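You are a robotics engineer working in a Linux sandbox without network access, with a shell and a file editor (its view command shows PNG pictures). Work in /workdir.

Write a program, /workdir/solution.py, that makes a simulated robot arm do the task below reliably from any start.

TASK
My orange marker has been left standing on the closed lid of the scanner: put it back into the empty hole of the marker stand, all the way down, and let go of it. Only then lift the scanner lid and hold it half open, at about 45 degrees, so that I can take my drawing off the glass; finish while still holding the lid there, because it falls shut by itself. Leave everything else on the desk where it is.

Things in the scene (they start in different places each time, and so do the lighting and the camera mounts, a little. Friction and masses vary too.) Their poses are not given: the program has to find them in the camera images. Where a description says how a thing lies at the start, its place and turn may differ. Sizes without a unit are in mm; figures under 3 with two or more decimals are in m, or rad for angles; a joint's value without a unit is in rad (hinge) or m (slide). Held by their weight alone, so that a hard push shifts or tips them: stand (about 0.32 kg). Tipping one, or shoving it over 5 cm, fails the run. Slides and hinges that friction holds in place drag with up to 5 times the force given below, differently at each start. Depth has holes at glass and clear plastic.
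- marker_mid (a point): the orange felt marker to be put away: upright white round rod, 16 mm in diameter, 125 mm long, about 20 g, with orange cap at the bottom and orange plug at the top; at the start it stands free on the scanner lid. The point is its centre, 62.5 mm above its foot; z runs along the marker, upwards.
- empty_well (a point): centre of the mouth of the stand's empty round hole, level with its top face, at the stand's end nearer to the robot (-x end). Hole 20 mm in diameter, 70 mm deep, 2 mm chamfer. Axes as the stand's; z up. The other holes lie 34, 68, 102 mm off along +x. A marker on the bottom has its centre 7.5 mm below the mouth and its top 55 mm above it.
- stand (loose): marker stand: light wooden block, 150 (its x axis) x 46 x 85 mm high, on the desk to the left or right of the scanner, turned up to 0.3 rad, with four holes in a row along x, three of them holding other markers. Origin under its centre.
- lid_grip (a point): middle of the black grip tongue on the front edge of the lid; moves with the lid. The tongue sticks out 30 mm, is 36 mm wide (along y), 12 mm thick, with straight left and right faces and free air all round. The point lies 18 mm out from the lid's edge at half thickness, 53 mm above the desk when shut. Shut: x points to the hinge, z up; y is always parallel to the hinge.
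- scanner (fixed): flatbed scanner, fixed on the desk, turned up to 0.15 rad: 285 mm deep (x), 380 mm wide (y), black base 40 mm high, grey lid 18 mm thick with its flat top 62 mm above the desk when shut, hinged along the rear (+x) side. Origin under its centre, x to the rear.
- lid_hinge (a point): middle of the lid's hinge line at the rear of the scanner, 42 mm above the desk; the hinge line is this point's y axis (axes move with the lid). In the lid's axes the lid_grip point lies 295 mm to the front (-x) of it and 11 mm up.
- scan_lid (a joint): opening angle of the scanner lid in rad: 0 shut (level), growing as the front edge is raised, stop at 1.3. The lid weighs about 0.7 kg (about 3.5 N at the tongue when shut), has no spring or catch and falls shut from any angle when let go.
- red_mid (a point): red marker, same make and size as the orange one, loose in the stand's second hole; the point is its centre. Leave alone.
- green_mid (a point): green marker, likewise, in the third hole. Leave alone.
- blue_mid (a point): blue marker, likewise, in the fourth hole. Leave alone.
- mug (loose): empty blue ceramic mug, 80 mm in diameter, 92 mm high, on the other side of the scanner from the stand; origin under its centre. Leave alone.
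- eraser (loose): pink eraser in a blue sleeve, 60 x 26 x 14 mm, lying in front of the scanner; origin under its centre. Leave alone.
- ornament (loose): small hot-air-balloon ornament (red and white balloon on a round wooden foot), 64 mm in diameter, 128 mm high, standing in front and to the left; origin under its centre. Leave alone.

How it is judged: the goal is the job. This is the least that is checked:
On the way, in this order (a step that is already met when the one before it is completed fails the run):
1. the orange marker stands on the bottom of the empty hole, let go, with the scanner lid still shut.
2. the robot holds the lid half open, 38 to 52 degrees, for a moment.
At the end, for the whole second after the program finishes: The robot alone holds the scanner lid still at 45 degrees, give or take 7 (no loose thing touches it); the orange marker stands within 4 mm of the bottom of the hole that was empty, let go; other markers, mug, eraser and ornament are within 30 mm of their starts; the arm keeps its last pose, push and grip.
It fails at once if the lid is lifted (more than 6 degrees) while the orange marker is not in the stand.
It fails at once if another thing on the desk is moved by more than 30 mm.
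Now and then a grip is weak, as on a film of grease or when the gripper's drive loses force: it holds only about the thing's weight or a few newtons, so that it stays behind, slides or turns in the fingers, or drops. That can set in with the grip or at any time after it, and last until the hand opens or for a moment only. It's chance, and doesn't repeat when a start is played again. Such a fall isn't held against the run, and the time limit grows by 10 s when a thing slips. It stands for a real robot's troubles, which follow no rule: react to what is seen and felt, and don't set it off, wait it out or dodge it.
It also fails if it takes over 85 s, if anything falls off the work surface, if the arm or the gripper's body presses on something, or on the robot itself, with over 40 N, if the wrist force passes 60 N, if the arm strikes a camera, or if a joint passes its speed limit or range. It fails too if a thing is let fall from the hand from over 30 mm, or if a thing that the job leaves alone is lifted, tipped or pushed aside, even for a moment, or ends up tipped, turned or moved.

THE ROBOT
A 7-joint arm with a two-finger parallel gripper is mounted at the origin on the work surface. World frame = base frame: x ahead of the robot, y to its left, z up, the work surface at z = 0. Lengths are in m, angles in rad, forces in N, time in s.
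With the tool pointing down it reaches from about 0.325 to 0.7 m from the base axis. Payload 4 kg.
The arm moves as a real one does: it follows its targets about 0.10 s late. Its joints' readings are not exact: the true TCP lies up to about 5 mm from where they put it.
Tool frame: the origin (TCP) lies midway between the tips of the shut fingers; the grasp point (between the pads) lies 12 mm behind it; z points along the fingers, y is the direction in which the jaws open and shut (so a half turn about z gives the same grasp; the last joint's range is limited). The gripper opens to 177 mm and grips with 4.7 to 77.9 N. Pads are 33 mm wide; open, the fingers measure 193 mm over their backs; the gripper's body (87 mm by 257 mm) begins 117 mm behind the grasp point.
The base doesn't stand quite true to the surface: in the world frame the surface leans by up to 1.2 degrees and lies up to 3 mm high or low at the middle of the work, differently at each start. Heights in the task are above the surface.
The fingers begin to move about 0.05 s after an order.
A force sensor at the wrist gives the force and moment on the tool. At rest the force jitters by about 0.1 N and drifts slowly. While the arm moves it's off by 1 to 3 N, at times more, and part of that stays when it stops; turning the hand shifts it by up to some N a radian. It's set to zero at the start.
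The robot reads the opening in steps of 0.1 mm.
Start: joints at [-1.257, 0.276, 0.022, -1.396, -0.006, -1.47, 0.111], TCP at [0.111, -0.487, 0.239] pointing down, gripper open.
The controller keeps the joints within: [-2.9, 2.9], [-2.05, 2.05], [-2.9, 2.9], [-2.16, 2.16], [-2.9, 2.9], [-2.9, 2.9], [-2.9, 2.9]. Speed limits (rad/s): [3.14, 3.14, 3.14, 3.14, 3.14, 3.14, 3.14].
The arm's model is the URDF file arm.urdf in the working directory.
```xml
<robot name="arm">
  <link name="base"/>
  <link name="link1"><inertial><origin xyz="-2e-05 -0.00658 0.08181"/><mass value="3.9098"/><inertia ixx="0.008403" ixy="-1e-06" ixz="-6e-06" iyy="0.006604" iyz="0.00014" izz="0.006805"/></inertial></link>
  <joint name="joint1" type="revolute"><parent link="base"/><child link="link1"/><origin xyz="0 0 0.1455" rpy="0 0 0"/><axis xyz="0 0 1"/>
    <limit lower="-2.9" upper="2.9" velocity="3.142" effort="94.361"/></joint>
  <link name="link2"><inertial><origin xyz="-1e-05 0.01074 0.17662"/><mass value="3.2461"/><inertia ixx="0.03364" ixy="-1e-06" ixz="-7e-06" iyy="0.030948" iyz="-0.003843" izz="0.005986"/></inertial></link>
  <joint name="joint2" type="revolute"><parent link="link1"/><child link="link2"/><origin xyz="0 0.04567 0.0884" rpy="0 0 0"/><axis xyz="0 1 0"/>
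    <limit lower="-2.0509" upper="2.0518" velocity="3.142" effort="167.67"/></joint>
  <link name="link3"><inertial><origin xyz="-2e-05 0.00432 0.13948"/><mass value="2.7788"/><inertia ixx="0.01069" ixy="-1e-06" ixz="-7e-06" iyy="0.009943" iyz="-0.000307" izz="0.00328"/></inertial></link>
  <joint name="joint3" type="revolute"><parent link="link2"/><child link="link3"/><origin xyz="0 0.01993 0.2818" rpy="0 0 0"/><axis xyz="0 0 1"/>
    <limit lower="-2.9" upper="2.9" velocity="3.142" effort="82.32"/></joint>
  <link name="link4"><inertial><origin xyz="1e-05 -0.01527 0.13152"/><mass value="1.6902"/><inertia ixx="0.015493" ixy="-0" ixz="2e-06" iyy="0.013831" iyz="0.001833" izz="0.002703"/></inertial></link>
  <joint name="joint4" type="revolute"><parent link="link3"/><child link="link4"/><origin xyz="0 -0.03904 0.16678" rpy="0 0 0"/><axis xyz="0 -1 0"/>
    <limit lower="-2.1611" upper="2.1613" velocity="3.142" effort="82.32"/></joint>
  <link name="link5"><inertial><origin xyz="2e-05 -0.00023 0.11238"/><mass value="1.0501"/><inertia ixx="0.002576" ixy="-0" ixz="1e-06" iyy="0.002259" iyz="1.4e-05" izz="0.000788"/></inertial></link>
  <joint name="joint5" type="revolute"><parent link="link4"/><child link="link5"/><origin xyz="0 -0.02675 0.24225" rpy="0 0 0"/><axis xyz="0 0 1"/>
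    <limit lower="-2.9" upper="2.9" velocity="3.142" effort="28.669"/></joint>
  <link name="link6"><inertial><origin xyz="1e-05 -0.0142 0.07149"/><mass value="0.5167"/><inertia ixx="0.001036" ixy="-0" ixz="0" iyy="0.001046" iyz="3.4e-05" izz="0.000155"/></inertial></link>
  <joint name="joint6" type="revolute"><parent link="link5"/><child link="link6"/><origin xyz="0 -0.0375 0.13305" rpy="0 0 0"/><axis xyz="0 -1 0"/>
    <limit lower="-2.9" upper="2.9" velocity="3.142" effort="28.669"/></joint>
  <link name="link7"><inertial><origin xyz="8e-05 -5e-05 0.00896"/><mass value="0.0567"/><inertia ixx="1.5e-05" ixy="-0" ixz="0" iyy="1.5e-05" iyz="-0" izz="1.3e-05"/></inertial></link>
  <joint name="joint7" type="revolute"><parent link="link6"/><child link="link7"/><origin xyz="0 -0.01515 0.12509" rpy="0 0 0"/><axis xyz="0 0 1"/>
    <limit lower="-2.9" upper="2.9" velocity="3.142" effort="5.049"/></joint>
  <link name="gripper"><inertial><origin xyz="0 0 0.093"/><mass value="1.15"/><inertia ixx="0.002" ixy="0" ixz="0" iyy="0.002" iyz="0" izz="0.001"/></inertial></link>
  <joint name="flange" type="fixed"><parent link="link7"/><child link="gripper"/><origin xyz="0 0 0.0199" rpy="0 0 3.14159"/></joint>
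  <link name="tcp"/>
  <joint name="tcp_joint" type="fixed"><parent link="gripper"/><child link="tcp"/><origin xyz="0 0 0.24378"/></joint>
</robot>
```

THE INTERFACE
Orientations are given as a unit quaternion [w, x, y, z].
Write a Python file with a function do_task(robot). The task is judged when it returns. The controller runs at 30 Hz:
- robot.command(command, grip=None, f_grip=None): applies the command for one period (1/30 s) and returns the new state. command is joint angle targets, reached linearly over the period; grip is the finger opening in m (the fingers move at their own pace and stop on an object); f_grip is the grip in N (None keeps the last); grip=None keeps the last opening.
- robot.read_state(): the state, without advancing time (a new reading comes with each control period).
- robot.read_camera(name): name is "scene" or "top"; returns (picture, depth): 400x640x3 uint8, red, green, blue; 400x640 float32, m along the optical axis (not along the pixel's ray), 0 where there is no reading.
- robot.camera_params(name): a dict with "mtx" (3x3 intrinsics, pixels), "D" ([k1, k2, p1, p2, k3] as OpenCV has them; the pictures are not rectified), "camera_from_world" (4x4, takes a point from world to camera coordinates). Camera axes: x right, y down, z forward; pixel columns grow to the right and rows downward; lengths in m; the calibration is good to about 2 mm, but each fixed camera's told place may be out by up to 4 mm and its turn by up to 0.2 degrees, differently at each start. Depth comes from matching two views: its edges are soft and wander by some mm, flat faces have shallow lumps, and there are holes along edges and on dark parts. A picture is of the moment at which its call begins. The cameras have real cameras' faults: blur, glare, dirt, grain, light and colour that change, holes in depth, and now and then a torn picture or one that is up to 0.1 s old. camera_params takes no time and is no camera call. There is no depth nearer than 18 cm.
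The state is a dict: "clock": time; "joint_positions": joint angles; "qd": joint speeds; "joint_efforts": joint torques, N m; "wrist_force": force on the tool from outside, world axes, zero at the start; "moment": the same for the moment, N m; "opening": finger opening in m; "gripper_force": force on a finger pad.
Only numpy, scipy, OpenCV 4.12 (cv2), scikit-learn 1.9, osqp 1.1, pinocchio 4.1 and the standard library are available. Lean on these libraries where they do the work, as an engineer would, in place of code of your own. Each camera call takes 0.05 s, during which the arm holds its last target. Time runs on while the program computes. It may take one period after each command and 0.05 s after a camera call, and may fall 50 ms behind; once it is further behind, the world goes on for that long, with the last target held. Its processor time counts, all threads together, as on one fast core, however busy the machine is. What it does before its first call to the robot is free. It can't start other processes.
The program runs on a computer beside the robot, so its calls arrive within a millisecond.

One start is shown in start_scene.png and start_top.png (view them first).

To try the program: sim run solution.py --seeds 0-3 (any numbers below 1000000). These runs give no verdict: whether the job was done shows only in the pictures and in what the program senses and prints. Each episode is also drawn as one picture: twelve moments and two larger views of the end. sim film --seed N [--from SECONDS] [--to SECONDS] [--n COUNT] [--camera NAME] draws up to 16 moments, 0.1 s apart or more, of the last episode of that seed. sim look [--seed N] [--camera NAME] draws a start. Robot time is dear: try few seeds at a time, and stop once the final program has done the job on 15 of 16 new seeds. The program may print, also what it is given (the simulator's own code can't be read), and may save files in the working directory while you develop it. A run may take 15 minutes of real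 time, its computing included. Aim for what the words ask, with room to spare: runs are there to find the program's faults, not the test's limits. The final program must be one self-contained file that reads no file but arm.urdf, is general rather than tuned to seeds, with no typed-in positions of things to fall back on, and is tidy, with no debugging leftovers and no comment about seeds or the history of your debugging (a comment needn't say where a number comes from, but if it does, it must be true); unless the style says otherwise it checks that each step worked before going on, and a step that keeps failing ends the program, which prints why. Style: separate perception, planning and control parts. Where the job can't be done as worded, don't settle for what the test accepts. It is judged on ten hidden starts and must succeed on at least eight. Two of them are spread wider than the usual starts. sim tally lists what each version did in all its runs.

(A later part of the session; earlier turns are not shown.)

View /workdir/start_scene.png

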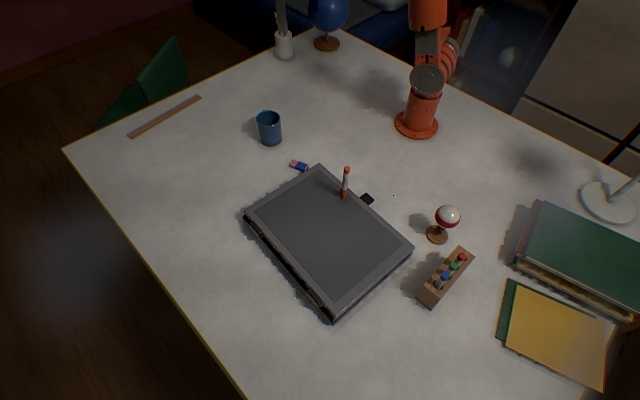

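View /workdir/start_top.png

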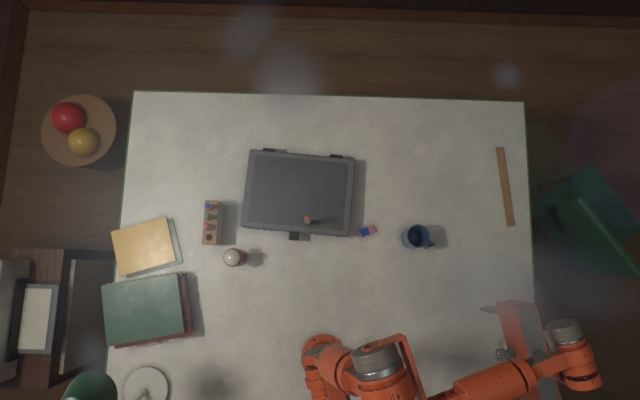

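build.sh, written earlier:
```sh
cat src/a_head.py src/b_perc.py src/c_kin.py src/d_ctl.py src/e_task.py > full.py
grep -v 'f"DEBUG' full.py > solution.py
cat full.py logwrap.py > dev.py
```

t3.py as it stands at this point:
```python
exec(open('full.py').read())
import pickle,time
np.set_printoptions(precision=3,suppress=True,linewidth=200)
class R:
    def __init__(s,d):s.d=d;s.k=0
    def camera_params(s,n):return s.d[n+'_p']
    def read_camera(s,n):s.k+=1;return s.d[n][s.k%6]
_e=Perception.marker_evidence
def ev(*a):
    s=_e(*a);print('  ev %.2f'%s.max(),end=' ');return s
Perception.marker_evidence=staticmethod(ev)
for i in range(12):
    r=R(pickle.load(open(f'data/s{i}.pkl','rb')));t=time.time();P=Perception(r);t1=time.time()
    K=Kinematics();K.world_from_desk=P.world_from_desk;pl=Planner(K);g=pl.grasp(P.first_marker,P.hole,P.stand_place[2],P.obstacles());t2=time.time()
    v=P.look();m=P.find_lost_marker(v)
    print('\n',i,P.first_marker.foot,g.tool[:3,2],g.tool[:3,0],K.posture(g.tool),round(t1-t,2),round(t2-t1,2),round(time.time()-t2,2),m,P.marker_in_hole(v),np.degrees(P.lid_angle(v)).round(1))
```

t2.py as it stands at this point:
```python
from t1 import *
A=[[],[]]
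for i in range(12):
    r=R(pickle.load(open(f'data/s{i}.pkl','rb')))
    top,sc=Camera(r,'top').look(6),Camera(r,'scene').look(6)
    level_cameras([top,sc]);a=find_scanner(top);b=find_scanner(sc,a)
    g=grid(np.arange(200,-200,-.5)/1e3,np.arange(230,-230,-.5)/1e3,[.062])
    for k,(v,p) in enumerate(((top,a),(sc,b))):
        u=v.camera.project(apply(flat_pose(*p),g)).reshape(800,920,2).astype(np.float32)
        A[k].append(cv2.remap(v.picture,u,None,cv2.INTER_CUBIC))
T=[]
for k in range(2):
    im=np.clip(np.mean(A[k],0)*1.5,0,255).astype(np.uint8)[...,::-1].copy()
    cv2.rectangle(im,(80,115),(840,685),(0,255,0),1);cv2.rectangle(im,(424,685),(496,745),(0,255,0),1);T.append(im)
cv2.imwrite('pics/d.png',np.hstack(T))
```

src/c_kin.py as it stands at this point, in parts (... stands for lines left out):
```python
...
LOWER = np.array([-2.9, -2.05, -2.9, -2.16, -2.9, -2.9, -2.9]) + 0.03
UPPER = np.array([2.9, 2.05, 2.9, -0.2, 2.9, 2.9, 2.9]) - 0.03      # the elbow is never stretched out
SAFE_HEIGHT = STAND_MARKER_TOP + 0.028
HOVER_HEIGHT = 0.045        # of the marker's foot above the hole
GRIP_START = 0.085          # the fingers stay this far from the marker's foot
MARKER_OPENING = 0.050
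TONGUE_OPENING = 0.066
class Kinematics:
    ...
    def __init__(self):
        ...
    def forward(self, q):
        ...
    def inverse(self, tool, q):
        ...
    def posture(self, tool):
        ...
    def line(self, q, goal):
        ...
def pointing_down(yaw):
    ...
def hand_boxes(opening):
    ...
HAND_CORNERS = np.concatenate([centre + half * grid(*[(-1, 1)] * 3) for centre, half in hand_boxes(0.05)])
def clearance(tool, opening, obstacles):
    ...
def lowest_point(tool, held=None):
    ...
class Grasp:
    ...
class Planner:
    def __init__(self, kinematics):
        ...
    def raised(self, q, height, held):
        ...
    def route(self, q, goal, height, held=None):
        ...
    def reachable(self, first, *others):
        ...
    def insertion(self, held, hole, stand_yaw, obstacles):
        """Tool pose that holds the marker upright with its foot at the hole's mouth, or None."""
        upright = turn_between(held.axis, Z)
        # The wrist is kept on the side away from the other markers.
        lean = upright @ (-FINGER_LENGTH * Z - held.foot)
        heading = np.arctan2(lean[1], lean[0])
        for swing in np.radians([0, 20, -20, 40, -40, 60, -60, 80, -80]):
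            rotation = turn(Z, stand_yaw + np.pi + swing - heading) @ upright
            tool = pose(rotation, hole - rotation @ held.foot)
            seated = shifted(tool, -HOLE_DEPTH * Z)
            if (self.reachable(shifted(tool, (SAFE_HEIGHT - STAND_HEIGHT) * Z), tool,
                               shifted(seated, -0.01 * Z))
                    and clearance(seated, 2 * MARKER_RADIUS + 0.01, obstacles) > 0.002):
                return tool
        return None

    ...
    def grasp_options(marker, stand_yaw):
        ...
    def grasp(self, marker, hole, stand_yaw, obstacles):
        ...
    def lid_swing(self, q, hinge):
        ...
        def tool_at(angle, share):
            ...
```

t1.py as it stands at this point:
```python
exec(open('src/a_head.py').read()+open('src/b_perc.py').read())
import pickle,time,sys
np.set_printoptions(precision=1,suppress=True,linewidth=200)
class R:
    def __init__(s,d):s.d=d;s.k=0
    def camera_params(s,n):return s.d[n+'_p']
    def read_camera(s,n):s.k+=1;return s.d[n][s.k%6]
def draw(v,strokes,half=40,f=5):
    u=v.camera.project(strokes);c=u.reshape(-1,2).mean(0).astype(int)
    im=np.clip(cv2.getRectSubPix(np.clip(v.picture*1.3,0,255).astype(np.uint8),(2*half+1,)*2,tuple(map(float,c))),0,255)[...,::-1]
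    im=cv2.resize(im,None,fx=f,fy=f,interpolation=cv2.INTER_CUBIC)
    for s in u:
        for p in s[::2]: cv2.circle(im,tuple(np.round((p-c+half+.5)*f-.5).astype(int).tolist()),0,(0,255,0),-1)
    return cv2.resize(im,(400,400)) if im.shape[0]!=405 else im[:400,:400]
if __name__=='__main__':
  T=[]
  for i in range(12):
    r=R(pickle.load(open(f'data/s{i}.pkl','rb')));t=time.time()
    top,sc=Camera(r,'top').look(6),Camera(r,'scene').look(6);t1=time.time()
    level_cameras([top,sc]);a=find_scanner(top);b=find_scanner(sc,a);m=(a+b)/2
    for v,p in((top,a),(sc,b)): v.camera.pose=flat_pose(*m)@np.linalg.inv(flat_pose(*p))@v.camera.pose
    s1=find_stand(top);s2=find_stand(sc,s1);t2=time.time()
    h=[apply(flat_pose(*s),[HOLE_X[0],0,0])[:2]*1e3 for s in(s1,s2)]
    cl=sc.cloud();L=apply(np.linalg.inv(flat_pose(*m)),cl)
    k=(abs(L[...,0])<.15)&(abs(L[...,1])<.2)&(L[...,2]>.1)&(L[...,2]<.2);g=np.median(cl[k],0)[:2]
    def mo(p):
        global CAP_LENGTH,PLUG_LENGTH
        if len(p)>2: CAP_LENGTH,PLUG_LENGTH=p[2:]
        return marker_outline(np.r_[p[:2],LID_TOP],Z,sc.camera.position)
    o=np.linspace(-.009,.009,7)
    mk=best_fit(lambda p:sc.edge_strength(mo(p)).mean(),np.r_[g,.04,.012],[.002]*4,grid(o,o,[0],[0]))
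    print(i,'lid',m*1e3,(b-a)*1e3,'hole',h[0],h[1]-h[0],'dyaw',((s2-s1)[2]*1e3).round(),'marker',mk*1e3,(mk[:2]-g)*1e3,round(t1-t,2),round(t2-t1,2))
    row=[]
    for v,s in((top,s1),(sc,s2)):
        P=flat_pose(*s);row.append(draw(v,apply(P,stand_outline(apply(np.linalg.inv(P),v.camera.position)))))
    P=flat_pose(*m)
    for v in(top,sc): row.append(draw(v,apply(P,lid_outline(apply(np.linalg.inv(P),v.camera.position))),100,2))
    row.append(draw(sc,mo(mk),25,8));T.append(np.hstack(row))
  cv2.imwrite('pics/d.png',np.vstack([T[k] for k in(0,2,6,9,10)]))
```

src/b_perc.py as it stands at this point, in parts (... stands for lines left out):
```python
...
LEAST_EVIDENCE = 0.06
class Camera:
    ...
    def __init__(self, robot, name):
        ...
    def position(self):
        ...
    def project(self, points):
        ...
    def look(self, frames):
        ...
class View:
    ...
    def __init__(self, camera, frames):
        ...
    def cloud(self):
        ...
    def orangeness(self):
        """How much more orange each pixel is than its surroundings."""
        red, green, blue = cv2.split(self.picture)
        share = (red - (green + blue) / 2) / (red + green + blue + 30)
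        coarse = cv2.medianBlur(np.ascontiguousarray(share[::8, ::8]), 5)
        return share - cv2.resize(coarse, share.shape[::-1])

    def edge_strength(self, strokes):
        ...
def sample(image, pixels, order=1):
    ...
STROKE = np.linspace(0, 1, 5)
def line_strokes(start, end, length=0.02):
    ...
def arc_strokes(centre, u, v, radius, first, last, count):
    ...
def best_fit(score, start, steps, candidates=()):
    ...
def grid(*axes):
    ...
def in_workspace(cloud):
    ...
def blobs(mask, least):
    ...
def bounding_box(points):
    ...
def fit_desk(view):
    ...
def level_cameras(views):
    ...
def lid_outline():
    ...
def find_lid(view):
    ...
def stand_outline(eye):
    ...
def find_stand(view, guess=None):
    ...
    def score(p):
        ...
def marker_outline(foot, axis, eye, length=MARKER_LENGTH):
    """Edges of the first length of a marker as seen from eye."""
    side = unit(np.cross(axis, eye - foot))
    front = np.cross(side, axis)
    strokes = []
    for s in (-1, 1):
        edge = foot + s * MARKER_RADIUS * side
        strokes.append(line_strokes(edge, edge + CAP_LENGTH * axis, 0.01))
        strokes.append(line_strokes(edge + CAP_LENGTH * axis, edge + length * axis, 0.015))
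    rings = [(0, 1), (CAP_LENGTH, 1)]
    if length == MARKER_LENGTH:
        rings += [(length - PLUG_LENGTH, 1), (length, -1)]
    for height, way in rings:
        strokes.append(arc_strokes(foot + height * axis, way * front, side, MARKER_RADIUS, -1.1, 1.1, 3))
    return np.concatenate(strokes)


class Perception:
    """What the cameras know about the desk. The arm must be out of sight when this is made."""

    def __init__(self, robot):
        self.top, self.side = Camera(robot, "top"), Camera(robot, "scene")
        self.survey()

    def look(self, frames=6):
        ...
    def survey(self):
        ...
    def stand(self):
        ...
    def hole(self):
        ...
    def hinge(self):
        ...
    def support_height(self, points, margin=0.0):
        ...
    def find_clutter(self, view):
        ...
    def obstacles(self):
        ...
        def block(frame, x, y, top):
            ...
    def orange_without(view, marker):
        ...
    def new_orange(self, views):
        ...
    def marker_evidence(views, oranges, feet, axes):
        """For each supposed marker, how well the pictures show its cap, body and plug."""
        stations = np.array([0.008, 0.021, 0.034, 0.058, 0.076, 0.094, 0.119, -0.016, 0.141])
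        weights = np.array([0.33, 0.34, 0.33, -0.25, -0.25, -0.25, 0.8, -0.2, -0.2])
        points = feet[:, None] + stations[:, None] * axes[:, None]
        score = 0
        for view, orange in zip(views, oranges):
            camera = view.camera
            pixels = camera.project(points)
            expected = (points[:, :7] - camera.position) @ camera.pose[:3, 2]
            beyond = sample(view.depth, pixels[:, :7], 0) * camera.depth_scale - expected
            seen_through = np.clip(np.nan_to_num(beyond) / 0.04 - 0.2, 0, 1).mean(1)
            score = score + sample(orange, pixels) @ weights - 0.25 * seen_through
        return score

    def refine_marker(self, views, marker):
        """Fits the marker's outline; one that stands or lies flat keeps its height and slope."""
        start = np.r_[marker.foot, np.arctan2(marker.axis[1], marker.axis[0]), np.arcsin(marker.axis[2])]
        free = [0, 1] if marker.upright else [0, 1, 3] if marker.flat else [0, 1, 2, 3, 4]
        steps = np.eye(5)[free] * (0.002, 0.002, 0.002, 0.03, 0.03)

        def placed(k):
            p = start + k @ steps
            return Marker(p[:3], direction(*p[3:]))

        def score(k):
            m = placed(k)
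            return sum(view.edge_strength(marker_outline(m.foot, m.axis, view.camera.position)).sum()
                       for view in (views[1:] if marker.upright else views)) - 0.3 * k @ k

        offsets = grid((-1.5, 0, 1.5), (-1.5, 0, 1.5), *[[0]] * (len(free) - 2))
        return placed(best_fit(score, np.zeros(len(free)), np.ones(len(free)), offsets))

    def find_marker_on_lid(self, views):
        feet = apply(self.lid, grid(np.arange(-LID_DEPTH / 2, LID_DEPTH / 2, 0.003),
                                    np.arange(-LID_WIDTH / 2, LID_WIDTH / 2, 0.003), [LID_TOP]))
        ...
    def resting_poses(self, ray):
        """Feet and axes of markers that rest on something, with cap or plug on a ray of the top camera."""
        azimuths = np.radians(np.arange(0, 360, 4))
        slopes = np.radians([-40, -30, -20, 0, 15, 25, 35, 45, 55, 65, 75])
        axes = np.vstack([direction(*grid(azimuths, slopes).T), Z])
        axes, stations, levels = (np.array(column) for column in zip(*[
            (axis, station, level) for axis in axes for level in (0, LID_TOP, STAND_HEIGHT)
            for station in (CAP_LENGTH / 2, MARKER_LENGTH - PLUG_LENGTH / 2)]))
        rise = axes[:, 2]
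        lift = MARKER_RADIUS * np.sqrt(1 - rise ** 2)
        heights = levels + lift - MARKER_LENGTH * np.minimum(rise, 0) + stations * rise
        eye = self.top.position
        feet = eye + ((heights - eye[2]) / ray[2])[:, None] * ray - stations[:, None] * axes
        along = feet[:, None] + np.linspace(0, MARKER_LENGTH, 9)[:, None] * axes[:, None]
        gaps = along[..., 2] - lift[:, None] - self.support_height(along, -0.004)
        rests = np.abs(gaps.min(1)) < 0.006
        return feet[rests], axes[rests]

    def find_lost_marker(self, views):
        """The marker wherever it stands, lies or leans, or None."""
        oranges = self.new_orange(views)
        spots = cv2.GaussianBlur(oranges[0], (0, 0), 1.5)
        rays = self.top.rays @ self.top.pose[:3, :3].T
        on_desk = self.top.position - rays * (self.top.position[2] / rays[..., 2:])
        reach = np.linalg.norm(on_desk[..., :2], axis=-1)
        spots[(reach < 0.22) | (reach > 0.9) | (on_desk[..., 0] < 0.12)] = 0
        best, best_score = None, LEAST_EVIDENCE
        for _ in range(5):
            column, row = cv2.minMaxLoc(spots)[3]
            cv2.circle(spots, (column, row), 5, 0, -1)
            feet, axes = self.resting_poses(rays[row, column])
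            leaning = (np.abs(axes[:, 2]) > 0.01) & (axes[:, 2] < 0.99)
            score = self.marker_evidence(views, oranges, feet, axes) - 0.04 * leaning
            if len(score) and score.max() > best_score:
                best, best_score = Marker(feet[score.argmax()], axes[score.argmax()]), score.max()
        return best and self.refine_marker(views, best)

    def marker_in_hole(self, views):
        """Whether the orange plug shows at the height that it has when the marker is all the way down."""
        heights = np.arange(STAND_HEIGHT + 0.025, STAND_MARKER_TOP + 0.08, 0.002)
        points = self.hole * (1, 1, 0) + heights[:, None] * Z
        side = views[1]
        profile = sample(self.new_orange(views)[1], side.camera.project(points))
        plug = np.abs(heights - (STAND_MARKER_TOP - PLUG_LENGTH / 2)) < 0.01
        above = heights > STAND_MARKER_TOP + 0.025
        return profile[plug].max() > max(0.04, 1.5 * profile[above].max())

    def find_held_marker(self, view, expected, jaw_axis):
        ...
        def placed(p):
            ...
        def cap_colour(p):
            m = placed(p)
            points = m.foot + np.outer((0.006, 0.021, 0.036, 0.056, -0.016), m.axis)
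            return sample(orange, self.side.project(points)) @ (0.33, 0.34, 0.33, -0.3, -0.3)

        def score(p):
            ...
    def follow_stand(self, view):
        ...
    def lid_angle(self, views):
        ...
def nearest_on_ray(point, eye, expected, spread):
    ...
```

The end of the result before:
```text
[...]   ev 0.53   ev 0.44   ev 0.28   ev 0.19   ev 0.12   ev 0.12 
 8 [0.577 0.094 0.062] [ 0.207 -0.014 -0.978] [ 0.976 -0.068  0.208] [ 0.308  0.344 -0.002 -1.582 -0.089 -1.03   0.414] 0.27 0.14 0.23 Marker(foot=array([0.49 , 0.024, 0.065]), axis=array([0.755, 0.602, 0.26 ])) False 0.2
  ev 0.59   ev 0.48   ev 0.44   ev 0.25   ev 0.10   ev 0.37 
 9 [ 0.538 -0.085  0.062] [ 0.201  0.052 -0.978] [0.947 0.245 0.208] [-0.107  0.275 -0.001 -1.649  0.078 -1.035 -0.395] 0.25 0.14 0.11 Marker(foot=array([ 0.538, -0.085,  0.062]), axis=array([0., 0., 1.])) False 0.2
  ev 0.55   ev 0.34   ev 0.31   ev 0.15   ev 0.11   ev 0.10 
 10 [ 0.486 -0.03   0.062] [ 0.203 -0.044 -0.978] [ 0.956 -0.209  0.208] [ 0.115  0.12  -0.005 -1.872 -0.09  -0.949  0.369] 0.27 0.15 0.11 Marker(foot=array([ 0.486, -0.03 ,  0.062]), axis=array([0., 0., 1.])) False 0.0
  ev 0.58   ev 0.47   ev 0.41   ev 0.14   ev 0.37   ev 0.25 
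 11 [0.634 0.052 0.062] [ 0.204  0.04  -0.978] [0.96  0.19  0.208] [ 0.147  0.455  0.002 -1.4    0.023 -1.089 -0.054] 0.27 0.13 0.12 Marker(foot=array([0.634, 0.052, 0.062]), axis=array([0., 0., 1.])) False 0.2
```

```bash
cd /workdir; sed -i 's/        upright = turn_between(held.axis, Z)/        upright = turn_between(pointing_down(0) @ held.axis, Z) @ pointing_down(0)/' src/c_kin.py; sh build.sh; cat > t4.py <<'E'
exec(open('t3.py').read().split('_e=')[0])
def draw(v,strokes,half=30,f=8,img=None):
    u=v.camera.project(strokes);c=u.reshape(-1,2).mean(0).astype(int)
    src=np.clip(v.picture*1.2,0,255).astype(np.uint8) if img is None else cv2.cvtColor(np.clip(img*800+50,0,255).astype(np.uint8),cv2.COLOR_GRAY2BGR)
    im=cv2.getRectSubPix(src,(2*half+1,)*2,tuple(map(float,c)))[...,::-1]
    im=cv2.resize(im,None,fx=f,fy=f,interpolation=cv2.INTER_CUBIC)
    for s in u:
        for p in s[::2]: cv2.circle(im,tuple(np.round((p-c+half+.5)*f-.5).astype(int).tolist()),1,(0,255,0),-1)
    return im
if __name__=='__main__':
  T=[]
  for i in(8,6,3):
    r=R(pickle.load(open(f'data/s{i}.pkl','rb')));P=Perception(r);V=P.look();m=P.first_marker
    T.append(np.hstack([draw(v,marker_outline(m.foot,m.axis,v.camera.position),img=o) for v in V for o in(None,v.orangeness())]))
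  cv2.imwrite('pics/d.png',np.vstack(T))
E
python3 t4.py
```

View /workdir/pics/d.png

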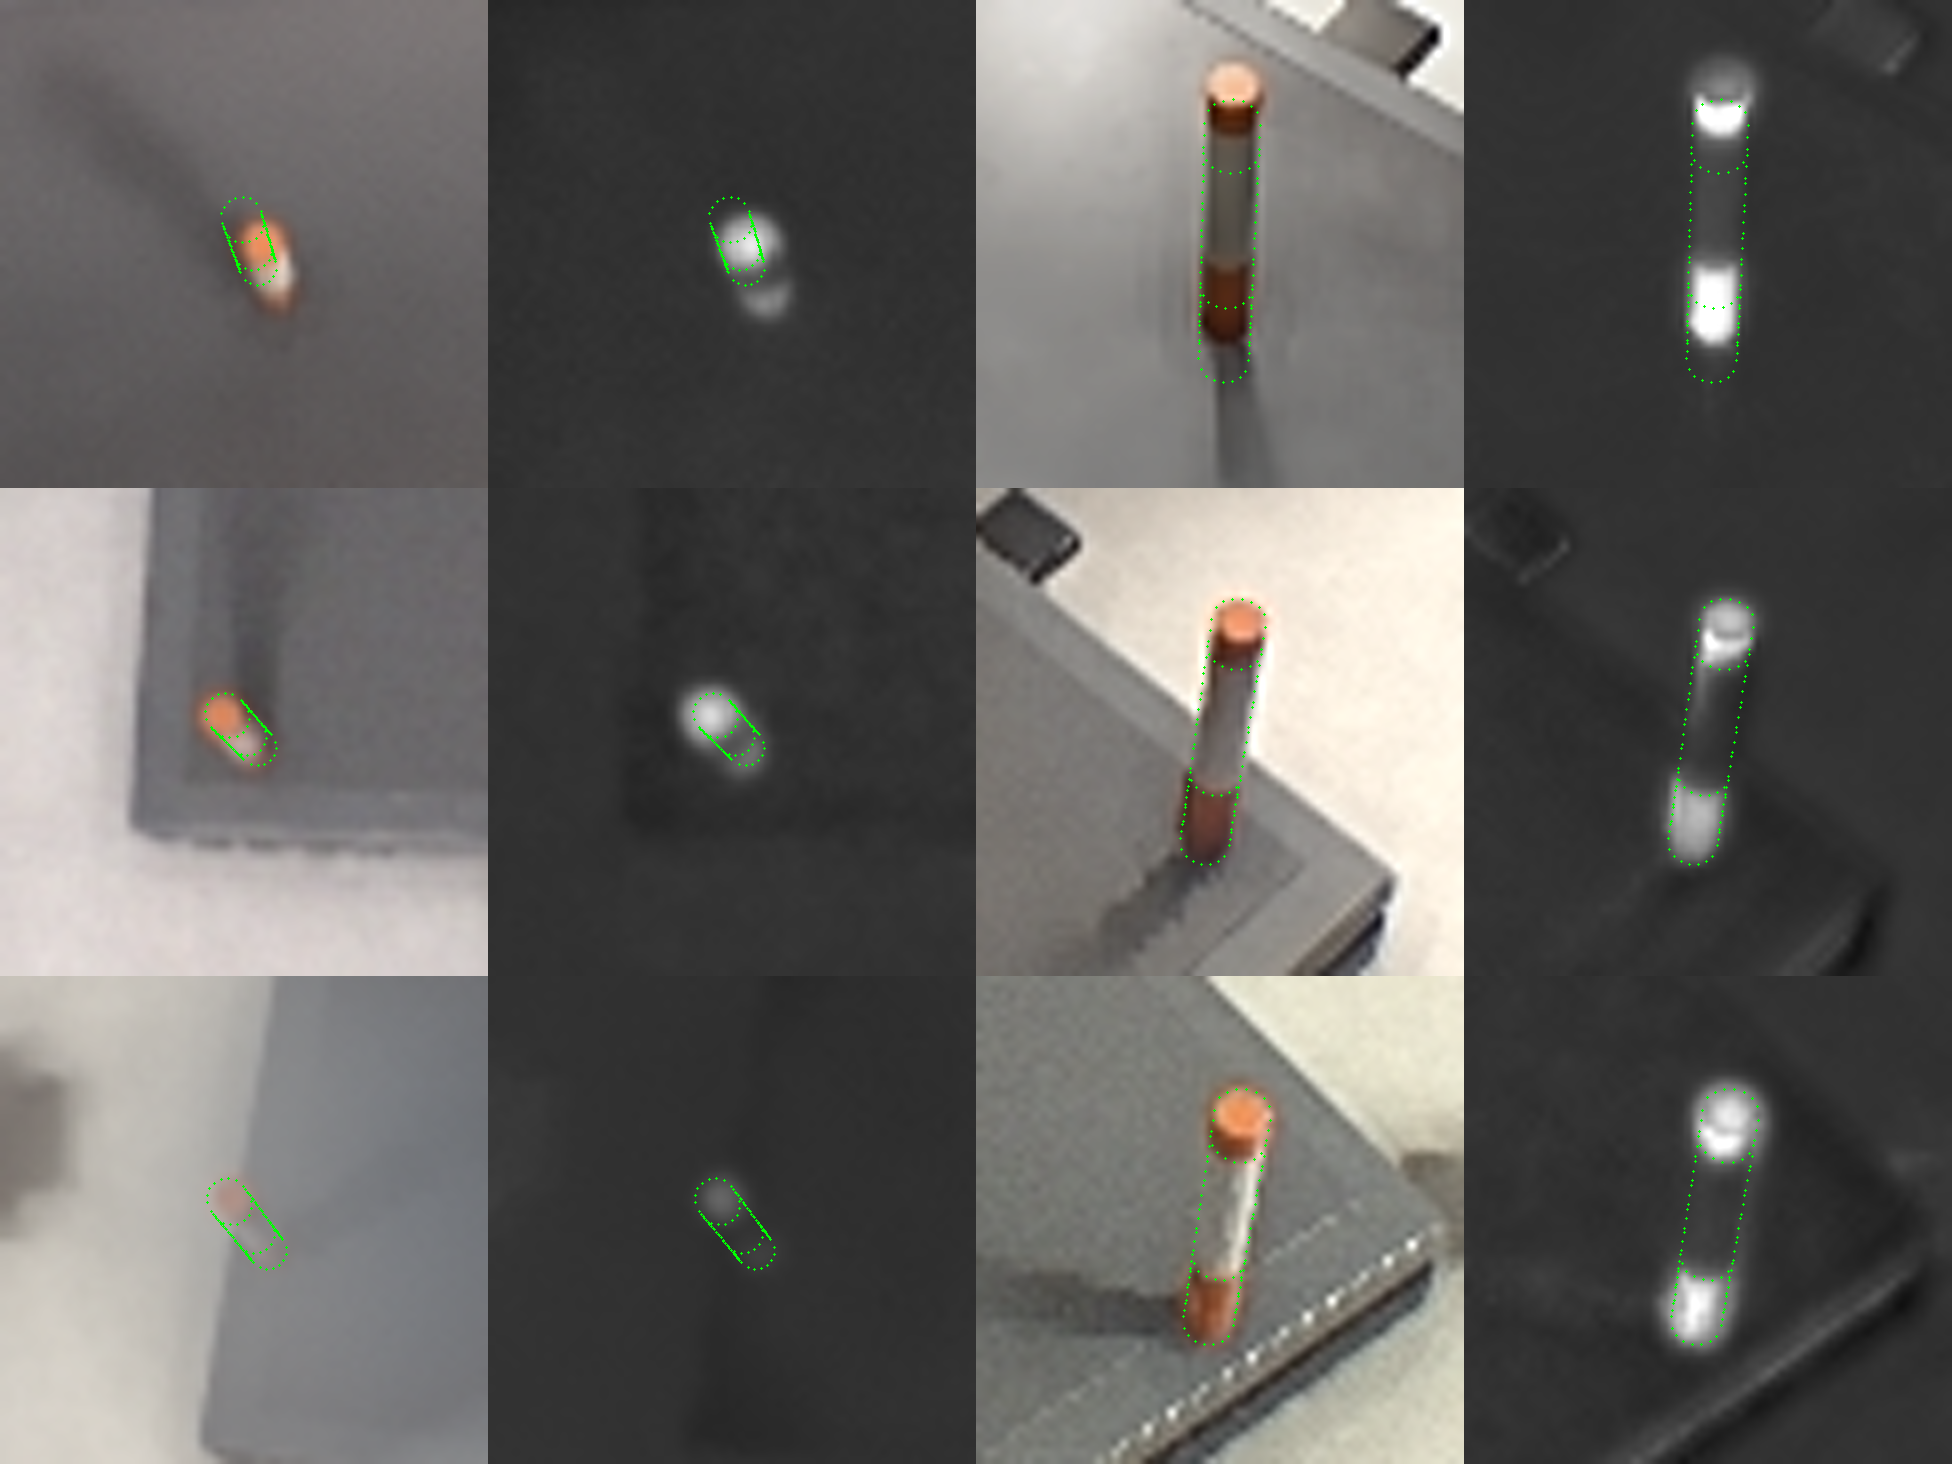

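```bash
cd /workdir; python3 - <<'E'
p=open('src/b_perc.py').read()
def rep(a,b):
    global p
    assert a in p,a
    p=p.replace(a,b)
rep('''    rings = [(0, 1), (CAP_LENGTH, 1)]
    if length == MARKER_LENGTH:
        rings += [(length - PLUG_LENGTH, 1), (length, -1)]
''','''    near_end = np.sign(axis @ (eye - foot))     # the end that faces the eye shows its far rim
    rings = [(0, near_end), (CAP_LENGTH, 1)]
    if length == MARKER_LENGTH:
        rings += [(length - PLUG_LENGTH, 1), (length, -near_end)]
''')
rep('''class Perception:''','''def facing_points(feet, axes, stations, eye):
    """Points on the side of each marker that faces eye, at the given distances from its foot."""
    sight = eye - feet
    front = unit(sight - (sight * axes).sum(-1, keepdims=True) * axes)
    return (feet + MARKER_RADIUS * front)[..., None, :] + np.array(stations)[:, None] * axes[..., None, :]


class Perception:''')
a=p.index("        stations = np.array([0.008");b=p.index("            beyond = sample")
p=p[:a]+'''        stations = (0.008, 0.021, 0.034, 0.054, 0.076, 0.098, 0.120, -0.014, 0.155)
        weights = np.array([0.33, 0.34, 0.33, -0.25, -0.25, -0.25, 0.8, -0.2, -0.2])
        score = 0
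        for view, orange in zip(views, oranges):
            camera = view.camera
            points = facing_points(feet, axes, stations, camera.position)
            points[:, 6] -= 0.004 * unit(points[:, 6] - feet - stations[6] * axes)
            pixels = camera.project(points)
            expected = (points[:, :7] - camera.position) @ camera.pose[:3, 2]
'''+p[b:]
rep("        return share - cv2.resize(coarse, share.shape[::-1])","        return np.minimum(share - cv2.resize(coarse, share.shape[::-1]), 0.3)")
rep("for view in (views[1:] if marker.upright else views))","for view in views)")
rep("offsets = grid((-1.5, 0, 1.5), (-1.5, 0, 1.5),","offsets = grid(range(-2, 3), range(-2, 3),")
rep("points = m.foot + np.outer((0.006, 0.021, 0.036, 0.056, -0.016), m.axis)","points = facing_points(m.foot, m.axis, (0.006, 0.021, 0.036, 0.052, -0.011), eye)")
rep('''        rests = np.abs(gaps.min(1)) < 0.006
        return feet[rests], axes[rests]
''','''        rests = np.abs(gaps.min(1)) < 0.006
        # One that leans needs a second support away from its lower end.
        upper_gap = np.where(rise > 0, gaps[:, 3:].min(1), gaps[:, :6].min(1))
        propped = (upper_gap < 0.014) | (rise > 0.99)
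        return feet[rests], axes[rests], propped[rests]
''')
rep("feet, axes = self.resting_poses","feet, axes, propped = self.resting_poses")
rep("- 0.04 * leaning","- 0.03 * leaning - 0.08 * ~propped")
rep("slopes = np.radians([-40, -30, -20, 0, 15, 25,","slopes = np.radians([-40, -30, -20, 0, 25,")
rep('''        axes, stations, levels = (np.array(column) for column in zip(*[
            (axis, station, level) for axis in axes for level in (0, LID_TOP, STAND_HEIGHT)
            for station in (CAP_LENGTH / 2, MARKER_LENGTH - PLUG_LENGTH / 2)]))
''','''        index, stations, levels = grid(range(len(axes)), (CAP_LENGTH / 2, MARKER_LENGTH - PLUG_LENGTH / 2),
                                       (0, LID_TOP, STAND_HEIGHT)).T
        axes = axes[index.astype(int)]
''')
rep('''        points = self.hole * (1, 1, 0) + heights[:, None] * Z
''','''        points = facing_points(self.hole * (1, 1, 0), Z, heights, self.side.position)
''')
rep("above = heights > STAND_MARKER_TOP + 0.025","above = heights > STAND_MARKER_TOP + 0.04")
open('src/b_perc.py','w').write(p)
E
sh build.sh; OMP_NUM_THREADS=1 python3 t3.py; sim run dev.py --seeds 0-3
```

```text
  ev 0.57   ev 0.56   ev 0.34   ev 0.15   ev 0.18   ev 0.07 
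 0 [ 0.537 -0.117  0.062] [-0. -0. -1.] [ 0.965 -0.264 -0.   ] [-0.133  0.424  0.002 -1.439  0.015 -1.278  0.13 ] 0.38 0.01 0.13 Marker(foot=array([ 0.537, -0.117,  0.062]), axis=array([0., 0., 1.])) False 0.2
  ev 0.63   ev 0.58   ev 0.27   ev 0.12   ev 0.10   ev 0.04 
 1 [0.707 0.027 0.062] [-0. -0. -1.] [ 0.999 -0.05  -0.   ] [ 0.108  0.845  0.013 -0.722 -0.007 -1.592  0.166] 0.33 0.01 0.14 Marker(foot=array([0.707, 0.027, 0.062]), axis=array([0., 0., 1.])) False 0.2
  ev 0.52   ev 0.53   ev 0.47   ev 0.13   ev 0.04   ev 0.04 
 2 [0.564 0.066 0.062] [-0. -0. -1.] [ 0.979 -0.203 -0.   ] [ 0.212  0.438  0.002 -1.41  -0.001 -1.273  0.418] 0.32 0.01 0.14 Marker(foot=array([0.564, 0.066, 0.062]), axis=array([0., 0., 1.])) False 0.1
  ev 0.43   ev 0.40   ev 0.28   ev 0.09   ev -0.00   ev 0.04 
 3 [0.564 0.172 0.062] [-0.  0. -1.] [ 0.991  0.131 -0.   ] [ 0.372  0.507  0.004 -1.3    0.012 -1.333  0.241] 0.3 0.01 0.12 Marker(foot=array([0.564, 0.172, 0.062]), axis=array([0., 0., 1.])) False 0.3
  ev 0.57   ev 0.55   ev 0.29   ev 0.12   ev 0.07   ev 0.11 
 4 [0.582 0.013 0.062] [-0. -0. -1.] [ 0.98  -0.198 -0.   ] [ 0.115  0.51   0.004 -1.305 -0.003 -1.34   0.318] 0.28 0.01 0.13 Marker(foot=array([0.582, 0.013, 0.062]), axis=array([0., 0., 1.])) False 0.2
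  ev 0.61   ev 0.58   ev 0.20   ev 0.31   ev 0.26   ev 0.12 
 5 [0.599 0.017 0.062] [-0. -0. -1.] [ 0.965 -0.261 -0.   ] [ 0.102  0.534  0.004 -1.26   0.015 -1.348  0.367] 0.29 0.01 0.13 Marker(foot=array([0.599, 0.017, 0.062]), axis=array([0., 0., 1.])) False 0.0
  ev 0.40   ev 0.40   ev 0.35   ev 0.06   ev -0.01   ev 0.02 
 6 [0.512 0.132 0.062] [-0. -0. -1.] [ 0.995 -0.102 -0.   ] [ 0.346  0.392  0.001 -1.481  0.008 -1.28   0.446] 0.29 0.01 0.13 Marker(foot=array([0.512, 0.132, 0.062]), axis=array([0., 0., 1.])) False 0.2
  ev 0.53   ev 0.44   ev 0.23   ev 0.06   ev 0.18   ev 0.22 
 7 [0.567 0.047 0.062] [-0.  0. -1.] [ 0.981  0.194 -0.   ] [ 0.16   0.451  0.002 -1.389  0.014 -1.29  -0.037] 0.29 0.01 0.13 Marker(foot=array([0.567, 0.047, 0.062]), axis=array([0., 0., 1.])) False 0.1
  ev 0.58   ev 0.59   ev 0.22   ev 0.09   ev 0.04   ev 0.08 
 8 [0.567 0.086 0.062] [-0. -0. -1.] [ 0.998 -0.07  -0.   ] [ 0.244  0.484  0.003 -1.345 -0.003 -1.32   0.317] 0.28 0.01 0.13 Marker(foot=array([0.567, 0.086, 0.062]), axis=array([0., 0., 1.])) False 0.2
  ev 0.61   ev 0.59   ev 0.44   ev 0.17   ev 0.02   ev 0.22 
 9 [ 0.539 -0.085  0.062] [-0.  0. -1.] [ 0.968  0.251 -0.   ] [-0.057  0.428  0.002 -1.431 -0.007 -1.295 -0.307] 0.28 0.01 0.13 Marker(foot=array([ 0.539, -0.085,  0.062]), axis=array([0., 0., 1.])) False 0.2
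  ev 0.50   ev 0.44   ev 0.21   ev 0.04   ev 0.05   ev 0.19 
 10 [ 0.485 -0.031  0.062] [-0. -0. -1.] [ 0.977 -0.213 -0.   ] [ 0.057  0.282 -0.002 -1.64  -0.007 -1.215  0.274] 0.28 0.01 0.12 Marker(foot=array([ 0.485, -0.031,  0.062]), axis=array([0., 0., 1.])) False 0.0
  ev 0.62   ev 0.63   ev 0.33   ev 0.12   ev 0.25   ev 0.13 
 11 [0.634 0.052 0.062] [-0.  0. -1.] [ 0.981  0.194 -0.   ] [ 0.151  0.637  0.007 -1.092  0.008 -1.424 -0.04 ] 0.29 0.01 0.12 Marker(foot=array([0.634, 0.052, 0.062]), axis=array([0., 0., 1.])) False 0.2
seed 0: ran (33.74 s, 0.38 s of it while the program computed)
  peaks (forces smoothed over 0.04 s; joint_speed as a share of its limit): {'wrist_N': 6.88, 'joint_speed': 0.5}
  printed:
       seen [0.9 0.6 4.4] tilt 0.9 restand [-0.1  0.1 -1.3]
     17.6 s: DEBUG depth 67.6 touched True
     19.5 s: the marker is in the stand
     25.0 s: DEBUG edge 1.1
     32.4 s: DEBUG [45.    46.106 46.094] [-4.784 -1.755 -1.947]
     32.4 s: holding the lid at 46.1 degrees
    end 32.4 log/022370.pkl
seed 1: ran (33.95 s, 0.38 s of it while the program computed)
  peaks (forces smoothed over 0.04 s; joint_speed as a share of its limit): {'wrist_N': 8.08, 'joint_speed': 0.33}
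  printed:
       seen [-0.6  0.4  0.9] tilt 0.1 restand [  0.2  -0.  -13.9]
     17.9 s: DEBUG depth 68.6 touched True
     19.9 s: the marker is in the stand
     25.8 s: DEBUG edge 3.2
     32.6 s: DEBUG [45.    45.914 45.92 ] [-5.456 -0.614 -0.05 ]
     32.6 s: holding the lid at 45.9 degrees
    end 32.6 log/167347.pkl
seed 2: ran (30.48 s, 0.45 s of it while the program computed)
  peaks (forces smoothed over 0.04 s; joint_speed as a share of its limit): {'wrist_N': 8.51, 'joint_speed': 0.37}
  printed:
       seen [-1.6  0.9  0.4] tilt 0.3 restand [ 0.  -0.  -1.9]
     15.1 s: DEBUG depth 69.5 touched True
     17.0 s: the marker is in the stand
     22.4 s: DEBUG edge -0.3
     29.1 s: DEBUG [45.    45.447 45.429] [-4.205  2.896 -1.768]
     29.1 s: holding the lid at 45.4 degrees
    end 29.1 log/140221.pkl
seed 3: ran (31.78 s, 0.38 s of it while the program computed)
  peaks (forces smoothed over 0.04 s; joint_speed as a share of its limit): {'wrist_N': 7.76, 'joint_speed': 0.35}
  printed:
       seen [-0.1 -0.3  0.4] tilt 0.4 restand [ 0.1 -0.2  2.5]
     16.7 s: DEBUG depth 70.2 touched True
     18.6 s: the marker is in the stand
     23.8 s: DEBUG edge -3.8
     30.5 s: DEBUG [45.    44.603 44.638] [-4.859 -0.148 -1.187]
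     30.5 s: holding the lid at 44.6 degrees
    end 30.5 log/100030.pkl
seed 0 drawn, picture: /workdir/pics/film_18_0.png
seed 1 drawn, picture: /workdir/pics/film_18_1.png
seed 2 drawn, picture: /workdir/pics/film_18_2.png
seed 3 drawn, picture: /workdir/pics/film_18_3.png
4 run
```

View /workdir/pics/film_18_0.png

```bash
cd /workdir; cat > lg.py <<'E'
import pickle,sys
exec(open('full.py').read());np.set_printoptions(precision=2,suppress=True,linewidth=200)
K=Kinematics();d=pickle.load(open(f'log/{sys.argv[1]}.pkl','rb'));t0,t1,n=float(sys.argv[2]),float(sys.argv[3]),int(sys.argv[4])
for s in [s for s in d['S'] if t0<s['clock']<t1][::n]:
    a,b=K.forward(s['joint_positions']),K.forward(s['cmd'])
    print('%.2f'%s['clock'],(b[:3,3]*1e3).round(1),'tilt %.0f'%np.degrees(np.arccos(-b[2,2])),((a-b)[:3,3]*1e3).round(1),s['wrist_force'].round(1),s['moment'],'%.1f %.1f'%(s['opening']*1e3,s['gripper_force']))
E
python3 lg.py 022370 24 33 5
```

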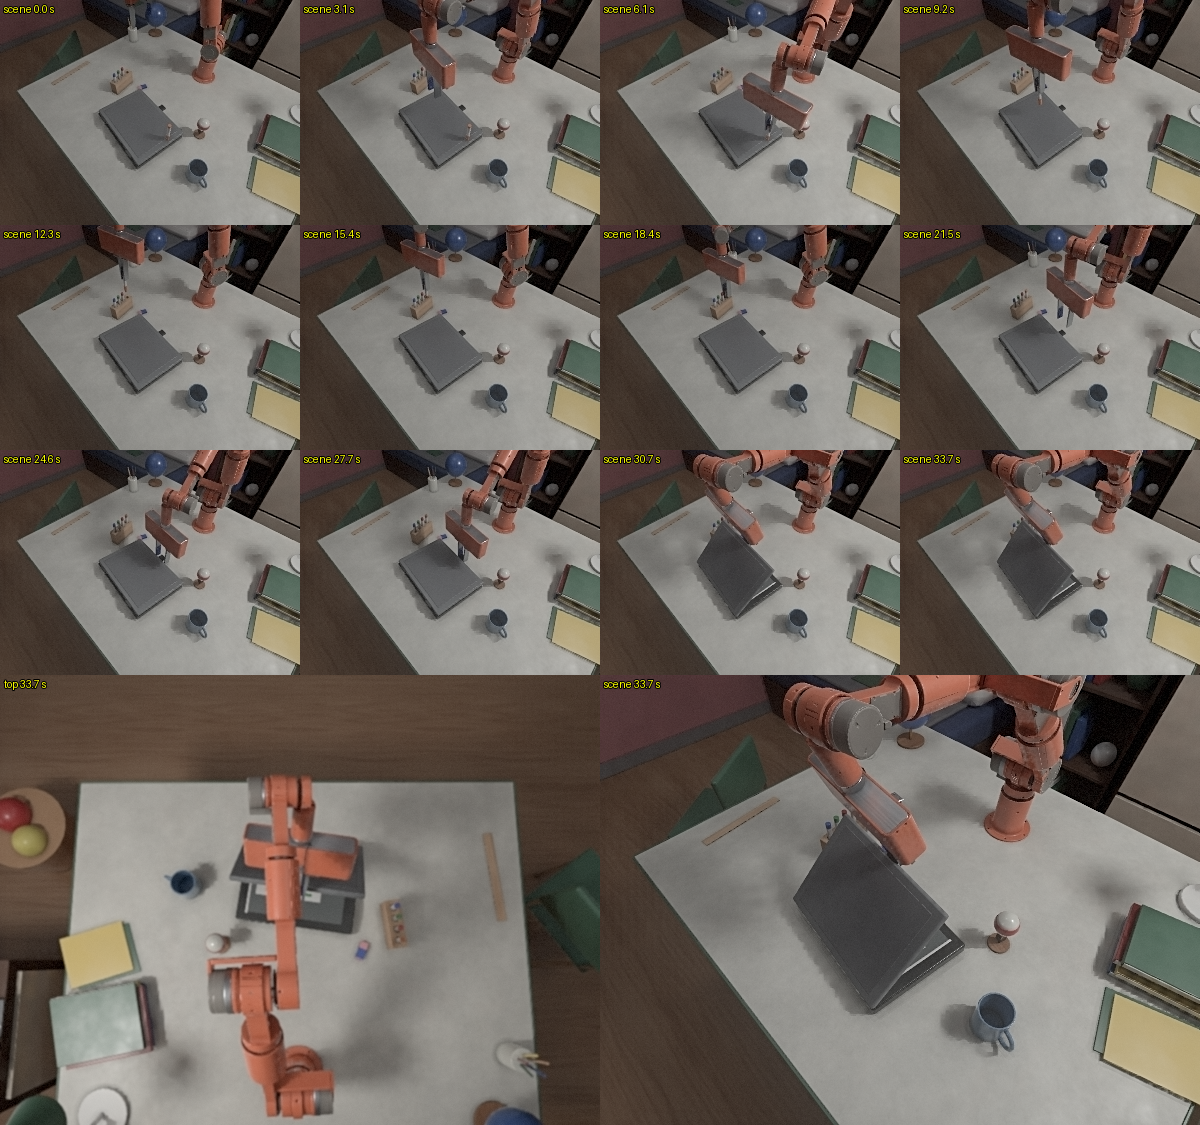

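```text
24.01 [424.7  16.9  39.4] tilt 1 [-2.8  0.5 -1.1] [-1.1  0.1 -0.1] [-0.01  0.05  0.01] 66.0 0.0
24.18 [426.7  16.6  39.4] tilt 1 [-1.4  0.8 -0.5] [-0.6 -0.   0.2] [-0.    0.02  0.  ] 66.0 0.0
24.34 [428.7  16.3  39.4] tilt 1 [-1.2  0.5 -0.2] [-0.7 -0.4  0.6] [-0.01  0.03 -0.  ] 66.0 0.0
24.51 [430.7  16.   39.4] tilt 1 [-1.1  0.2 -0.1] [-1.1 -0.4  0.3] [-0.    0.03  0.02] 66.0 0.0
24.68 [432.6  15.7  39.4] tilt 1 [-1.   0.1 -0. ] [-1.   0.2  0.3] [-0.01  0.04  0.  ] 66.0 0.0
24.84 [434.6  15.4  39.4] tilt 1 [-1.  0. -0.] [-0.4  0.1 -0.1] [0.   0.04 0.  ] 66.0 0.0
25.01 [435.4  15.3  39.4] tilt 1 [-1.7  0.  -0.2] [-5.   1.3  4.1] [0.34 0.99 0.01] 66.0 2.1
25.18 [430.9  15.8  39.3] tilt 1 [ 2.8 -0.5 -0.1] [-5.4  1.3  4.7] [0.35 1.11 0.03] 66.0 2.4
25.34 [429.2  16.   39.2] tilt 1 [ 2.8 -0.8 -0.4] [-1.5 -0.3  0.1] [-0.01  0.05 -0.  ] 66.0 0.0
25.51 [429.2  16.   39.2] tilt 1 [ 1.1 -0.7 -0.3] [-0.5 -0.3  0.2] [ 0.    0.03 -0.  ] 66.0 0.0
25.68 [429.2  16.   39.2] tilt 1 [ 0.8 -0.3 -0.1] [-0.7 -0.   0.2] [-0.    0.02  0.  ] 66.0 0.0
25.84 [429.2  16.   39.2] tilt 1 [ 0.6 -0.1  0. ] [-0.7 -0.1  0.4] [ 0.    0.03 -0.  ] 66.0 0.0
26.01 [429.2  16.   39.2] tilt 1 [ 0.5 -0.1  0. ] [-0.7 -0.2  0.3] [-0.02  0.03  0.01] 66.0 0.0
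26.18 [429.2  16.   39.2] tilt 1 [ 0.3 -0.1  0. ] [-0.7 -0.1  0.1] [-0.01  0.04  0.  ] 65.3 0.0
26.34 [429.2  16.   39.2] tilt 1 [ 0.6  1.9 -0. ] [-1.1 10.3  2.3] [2.79 0.5  0.13] 38.0 5.1
26.51 [429.3  16.6  39.2] tilt 1 [ 0.6  2.4 -0. ] [-0.9  3.5  1.2] [0.86 0.06 0.02] 36.0 8.0
26.68 [429.5  17.6  39.2] tilt 1 [ 0.5  1.4 -0. ] [ 0.3  2.6 -1.6] [ 0.8  -0.26  0.  ] 36.0 8.0
26.84 [429.6  18.4  39.2] tilt 1 [0.3 0.5 0. ] [ 1.3  1.8 -3.6] [ 0.62 -0.52 -0.01] 36.0 8.0
27.01 [429.7  19.   39.3] tilt 1 [ 0.2 -0.   0.1] [ 2.5  0.7 -4.1] [ 0.43 -0.76  0.01] 35.9 38.0
27.18 [429.7  19.   39.3] tilt 1 [ 0.2 -0.   0.1] [ 3.4  1.  -4.3] [ 0.52 -1.   -0.  ] 35.9 38.0
27.34 [430.1  19.1  39.4] tilt 1 [-0.2 -0.1  0.2] [ 3.7  1.2 -4.4] [ 0.53 -1.01 -0.02] 35.9 38.0
27.51 [430.4  19.1  40.6] tilt 1 [-0.5 -0.2 -0.4] [ 3.1  1.2 -4. ] [ 0.65 -0.83 -0.  ] 35.9 38.0
27.68 [430.7  19.2  43.4] tilt 1 [-0.8 -0.3 -1.6] [ 1.9  0.3 -5.1] [ 0.78 -0.66 -0.01] 35.9 38.0
27.84 [431.   19.1  48.4] tilt 1 [-1.  -0.2 -3. ] [ 2.2 -0.6 -5.6] [ 0.64 -0.48  0.  ] 35.9 38.0
28.01 [431.7  18.9  55.7] tilt 2 [-1.3 -0.1 -4.3] [ 2.5  0.8 -6.3] [ 0.37 -0.25 -0.01] 35.9 38.0
28.18 [432.7  18.7  65.6] tilt 3 [-1.7 -0.1 -5.5] [ 1.4  2.  -6.6] [ 0.42 -0.01 -0.  ] 35.9 38.0
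28.34 [434.3  18.5  77.8] tilt 4 [-2.1 -0.1 -6.7] [ 0.5  2.8 -6.1] [0.56 0.01 0.02] 35.9 38.0
28.51 [436.7  18.   92. ] tilt 6 [-2.6  0.  -7.8] [-0.1  1.3 -6.3] [ 0.6  -0.03  0.01] 35.9 38.0
28.68 [440.3  17.4 107.8] tilt 7 [-3.3  0.1 -8.6] [ 0.7  1.5 -5.3] [ 0.56 -0.07 -0.  ] 35.9 38.0
28.84 [445.2  16.6 124.7] tilt 9 [-4.   0.2 -9.2] [-0.2  0.5 -6.6] [ 0.5  -0.09 -0.01] 35.9 38.0
29.01 [451.5  15.6 142.1] tilt 11 [-4.8  0.2 -9.5] [ 1.1  1.7 -5.3] [ 0.49 -0.12 -0.01] 35.9 38.0
29.18 [459.   14.5 159.4] tilt 12 [-5.6  0.3 -9.4] [ 0.4  0.6 -6.2] [ 0.44 -0.07 -0.01] 35.9 38.0
29.34 [467.3  13.1 175.9] tilt 14 [-6.2  0.4 -9. ] [-0.7  2.5 -5. ] [ 0.43 -0.03 -0.02] 35.9 38.0
29.51 [476.2  11.6 191.3] tilt 16 [-6.4  0.4 -8.3] [-1.5  2.9 -6.2] [ 0.4  -0.07 -0.02] 35.9 38.0
29.68 [485.3  10.3 204.9] tilt 18 [-6.6  0.3 -7.4] [-1.8  1.7 -6. ] [ 0.37 -0.03 -0.01] 35.9 38.0
29.84 [494.1   9.  216.7] tilt 19 [-6.4  0.2 -6.4] [-1.7  1.9 -5.4] [0.34 0.02 0.01] 35.9 38.0
30.01 [502.2   7.8 226.4] tilt 20 [-6.1 -0.  -5.2] [-1.7  1.4 -5.6] [0.32 0.06 0.  ] 35.9 38.0
30.18 [509.    6.7 234.1] tilt 21 [-5.4 -0.1 -4.1] [-1.8  0.9 -3.5] [ 0.3   0.1  -0.05] 35.9 38.0
30.34 [514.3   5.9 239.8] tilt 22 [-4.6 -0.3 -3.1] [-1.9  1.3 -5.1] [ 0.29  0.09 -0.04] 35.9 38.0
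30.51 [518.2   5.3 243.6] tilt 22 [-3.8 -0.4 -2.1] [-2.8  1.  -4.1] [0.26 0.23 0.02] 35.9 38.0
30.68 [520.4   5.  245.9] tilt 23 [-2.5 -0.6 -0.9] [-4.  -0.  -2.8] [0.09 0.53 0.19] 35.9 38.1
30.84 [521.4   4.8 246.8] tilt 23 [-1.6 -0.7 -0.1] [-3.5 -0.4 -3. ] [-0.11  0.5   0.32] 35.9 38.3
31.01 [521.6   4.8 247. ] tilt 23 [-1.2 -0.8  0.3] [-3.7 -1.3 -3.6] [-0.28  0.5   0.44] 35.9 38.4
31.18 [521.6   4.8 247. ] tilt 23 [-1.1 -0.8  0.5] [-4.2 -1.5 -2.9] [-0.39  0.7   0.52] 35.9 38.4
31.54 [521.6   4.8 247. ] tilt 23 [-1.  -0.8  0.5] [-4.9 -1.8 -2.1] [-0.52  0.95  0.67] 35.9 38.4
31.71 [521.6   4.8 247. ] tilt 23 [-1.  -0.8  0.5] [-5.5 -1.9 -1.6] [-0.54  1.14  0.7 ] 35.9 38.4
31.88 [521.6   4.8 247. ] tilt 23 [-1.  -0.8  0.5] [-5.4 -1.9 -1.6] [-0.54  1.13  0.7 ] 35.9 38.4
32.04 [521.6   4.8 247. ] tilt 23 [-1.  -0.8  0.5] [-5.4 -1.8 -1.7] [-0.54  1.14  0.69] 35.9 38.4
32.21 [521.6   4.8 247. ] tilt 23 [-1.  -0.8  0.5] [-5.4 -1.9 -1.6] [-0.54  1.14  0.7 ] 35.9 38.4
```

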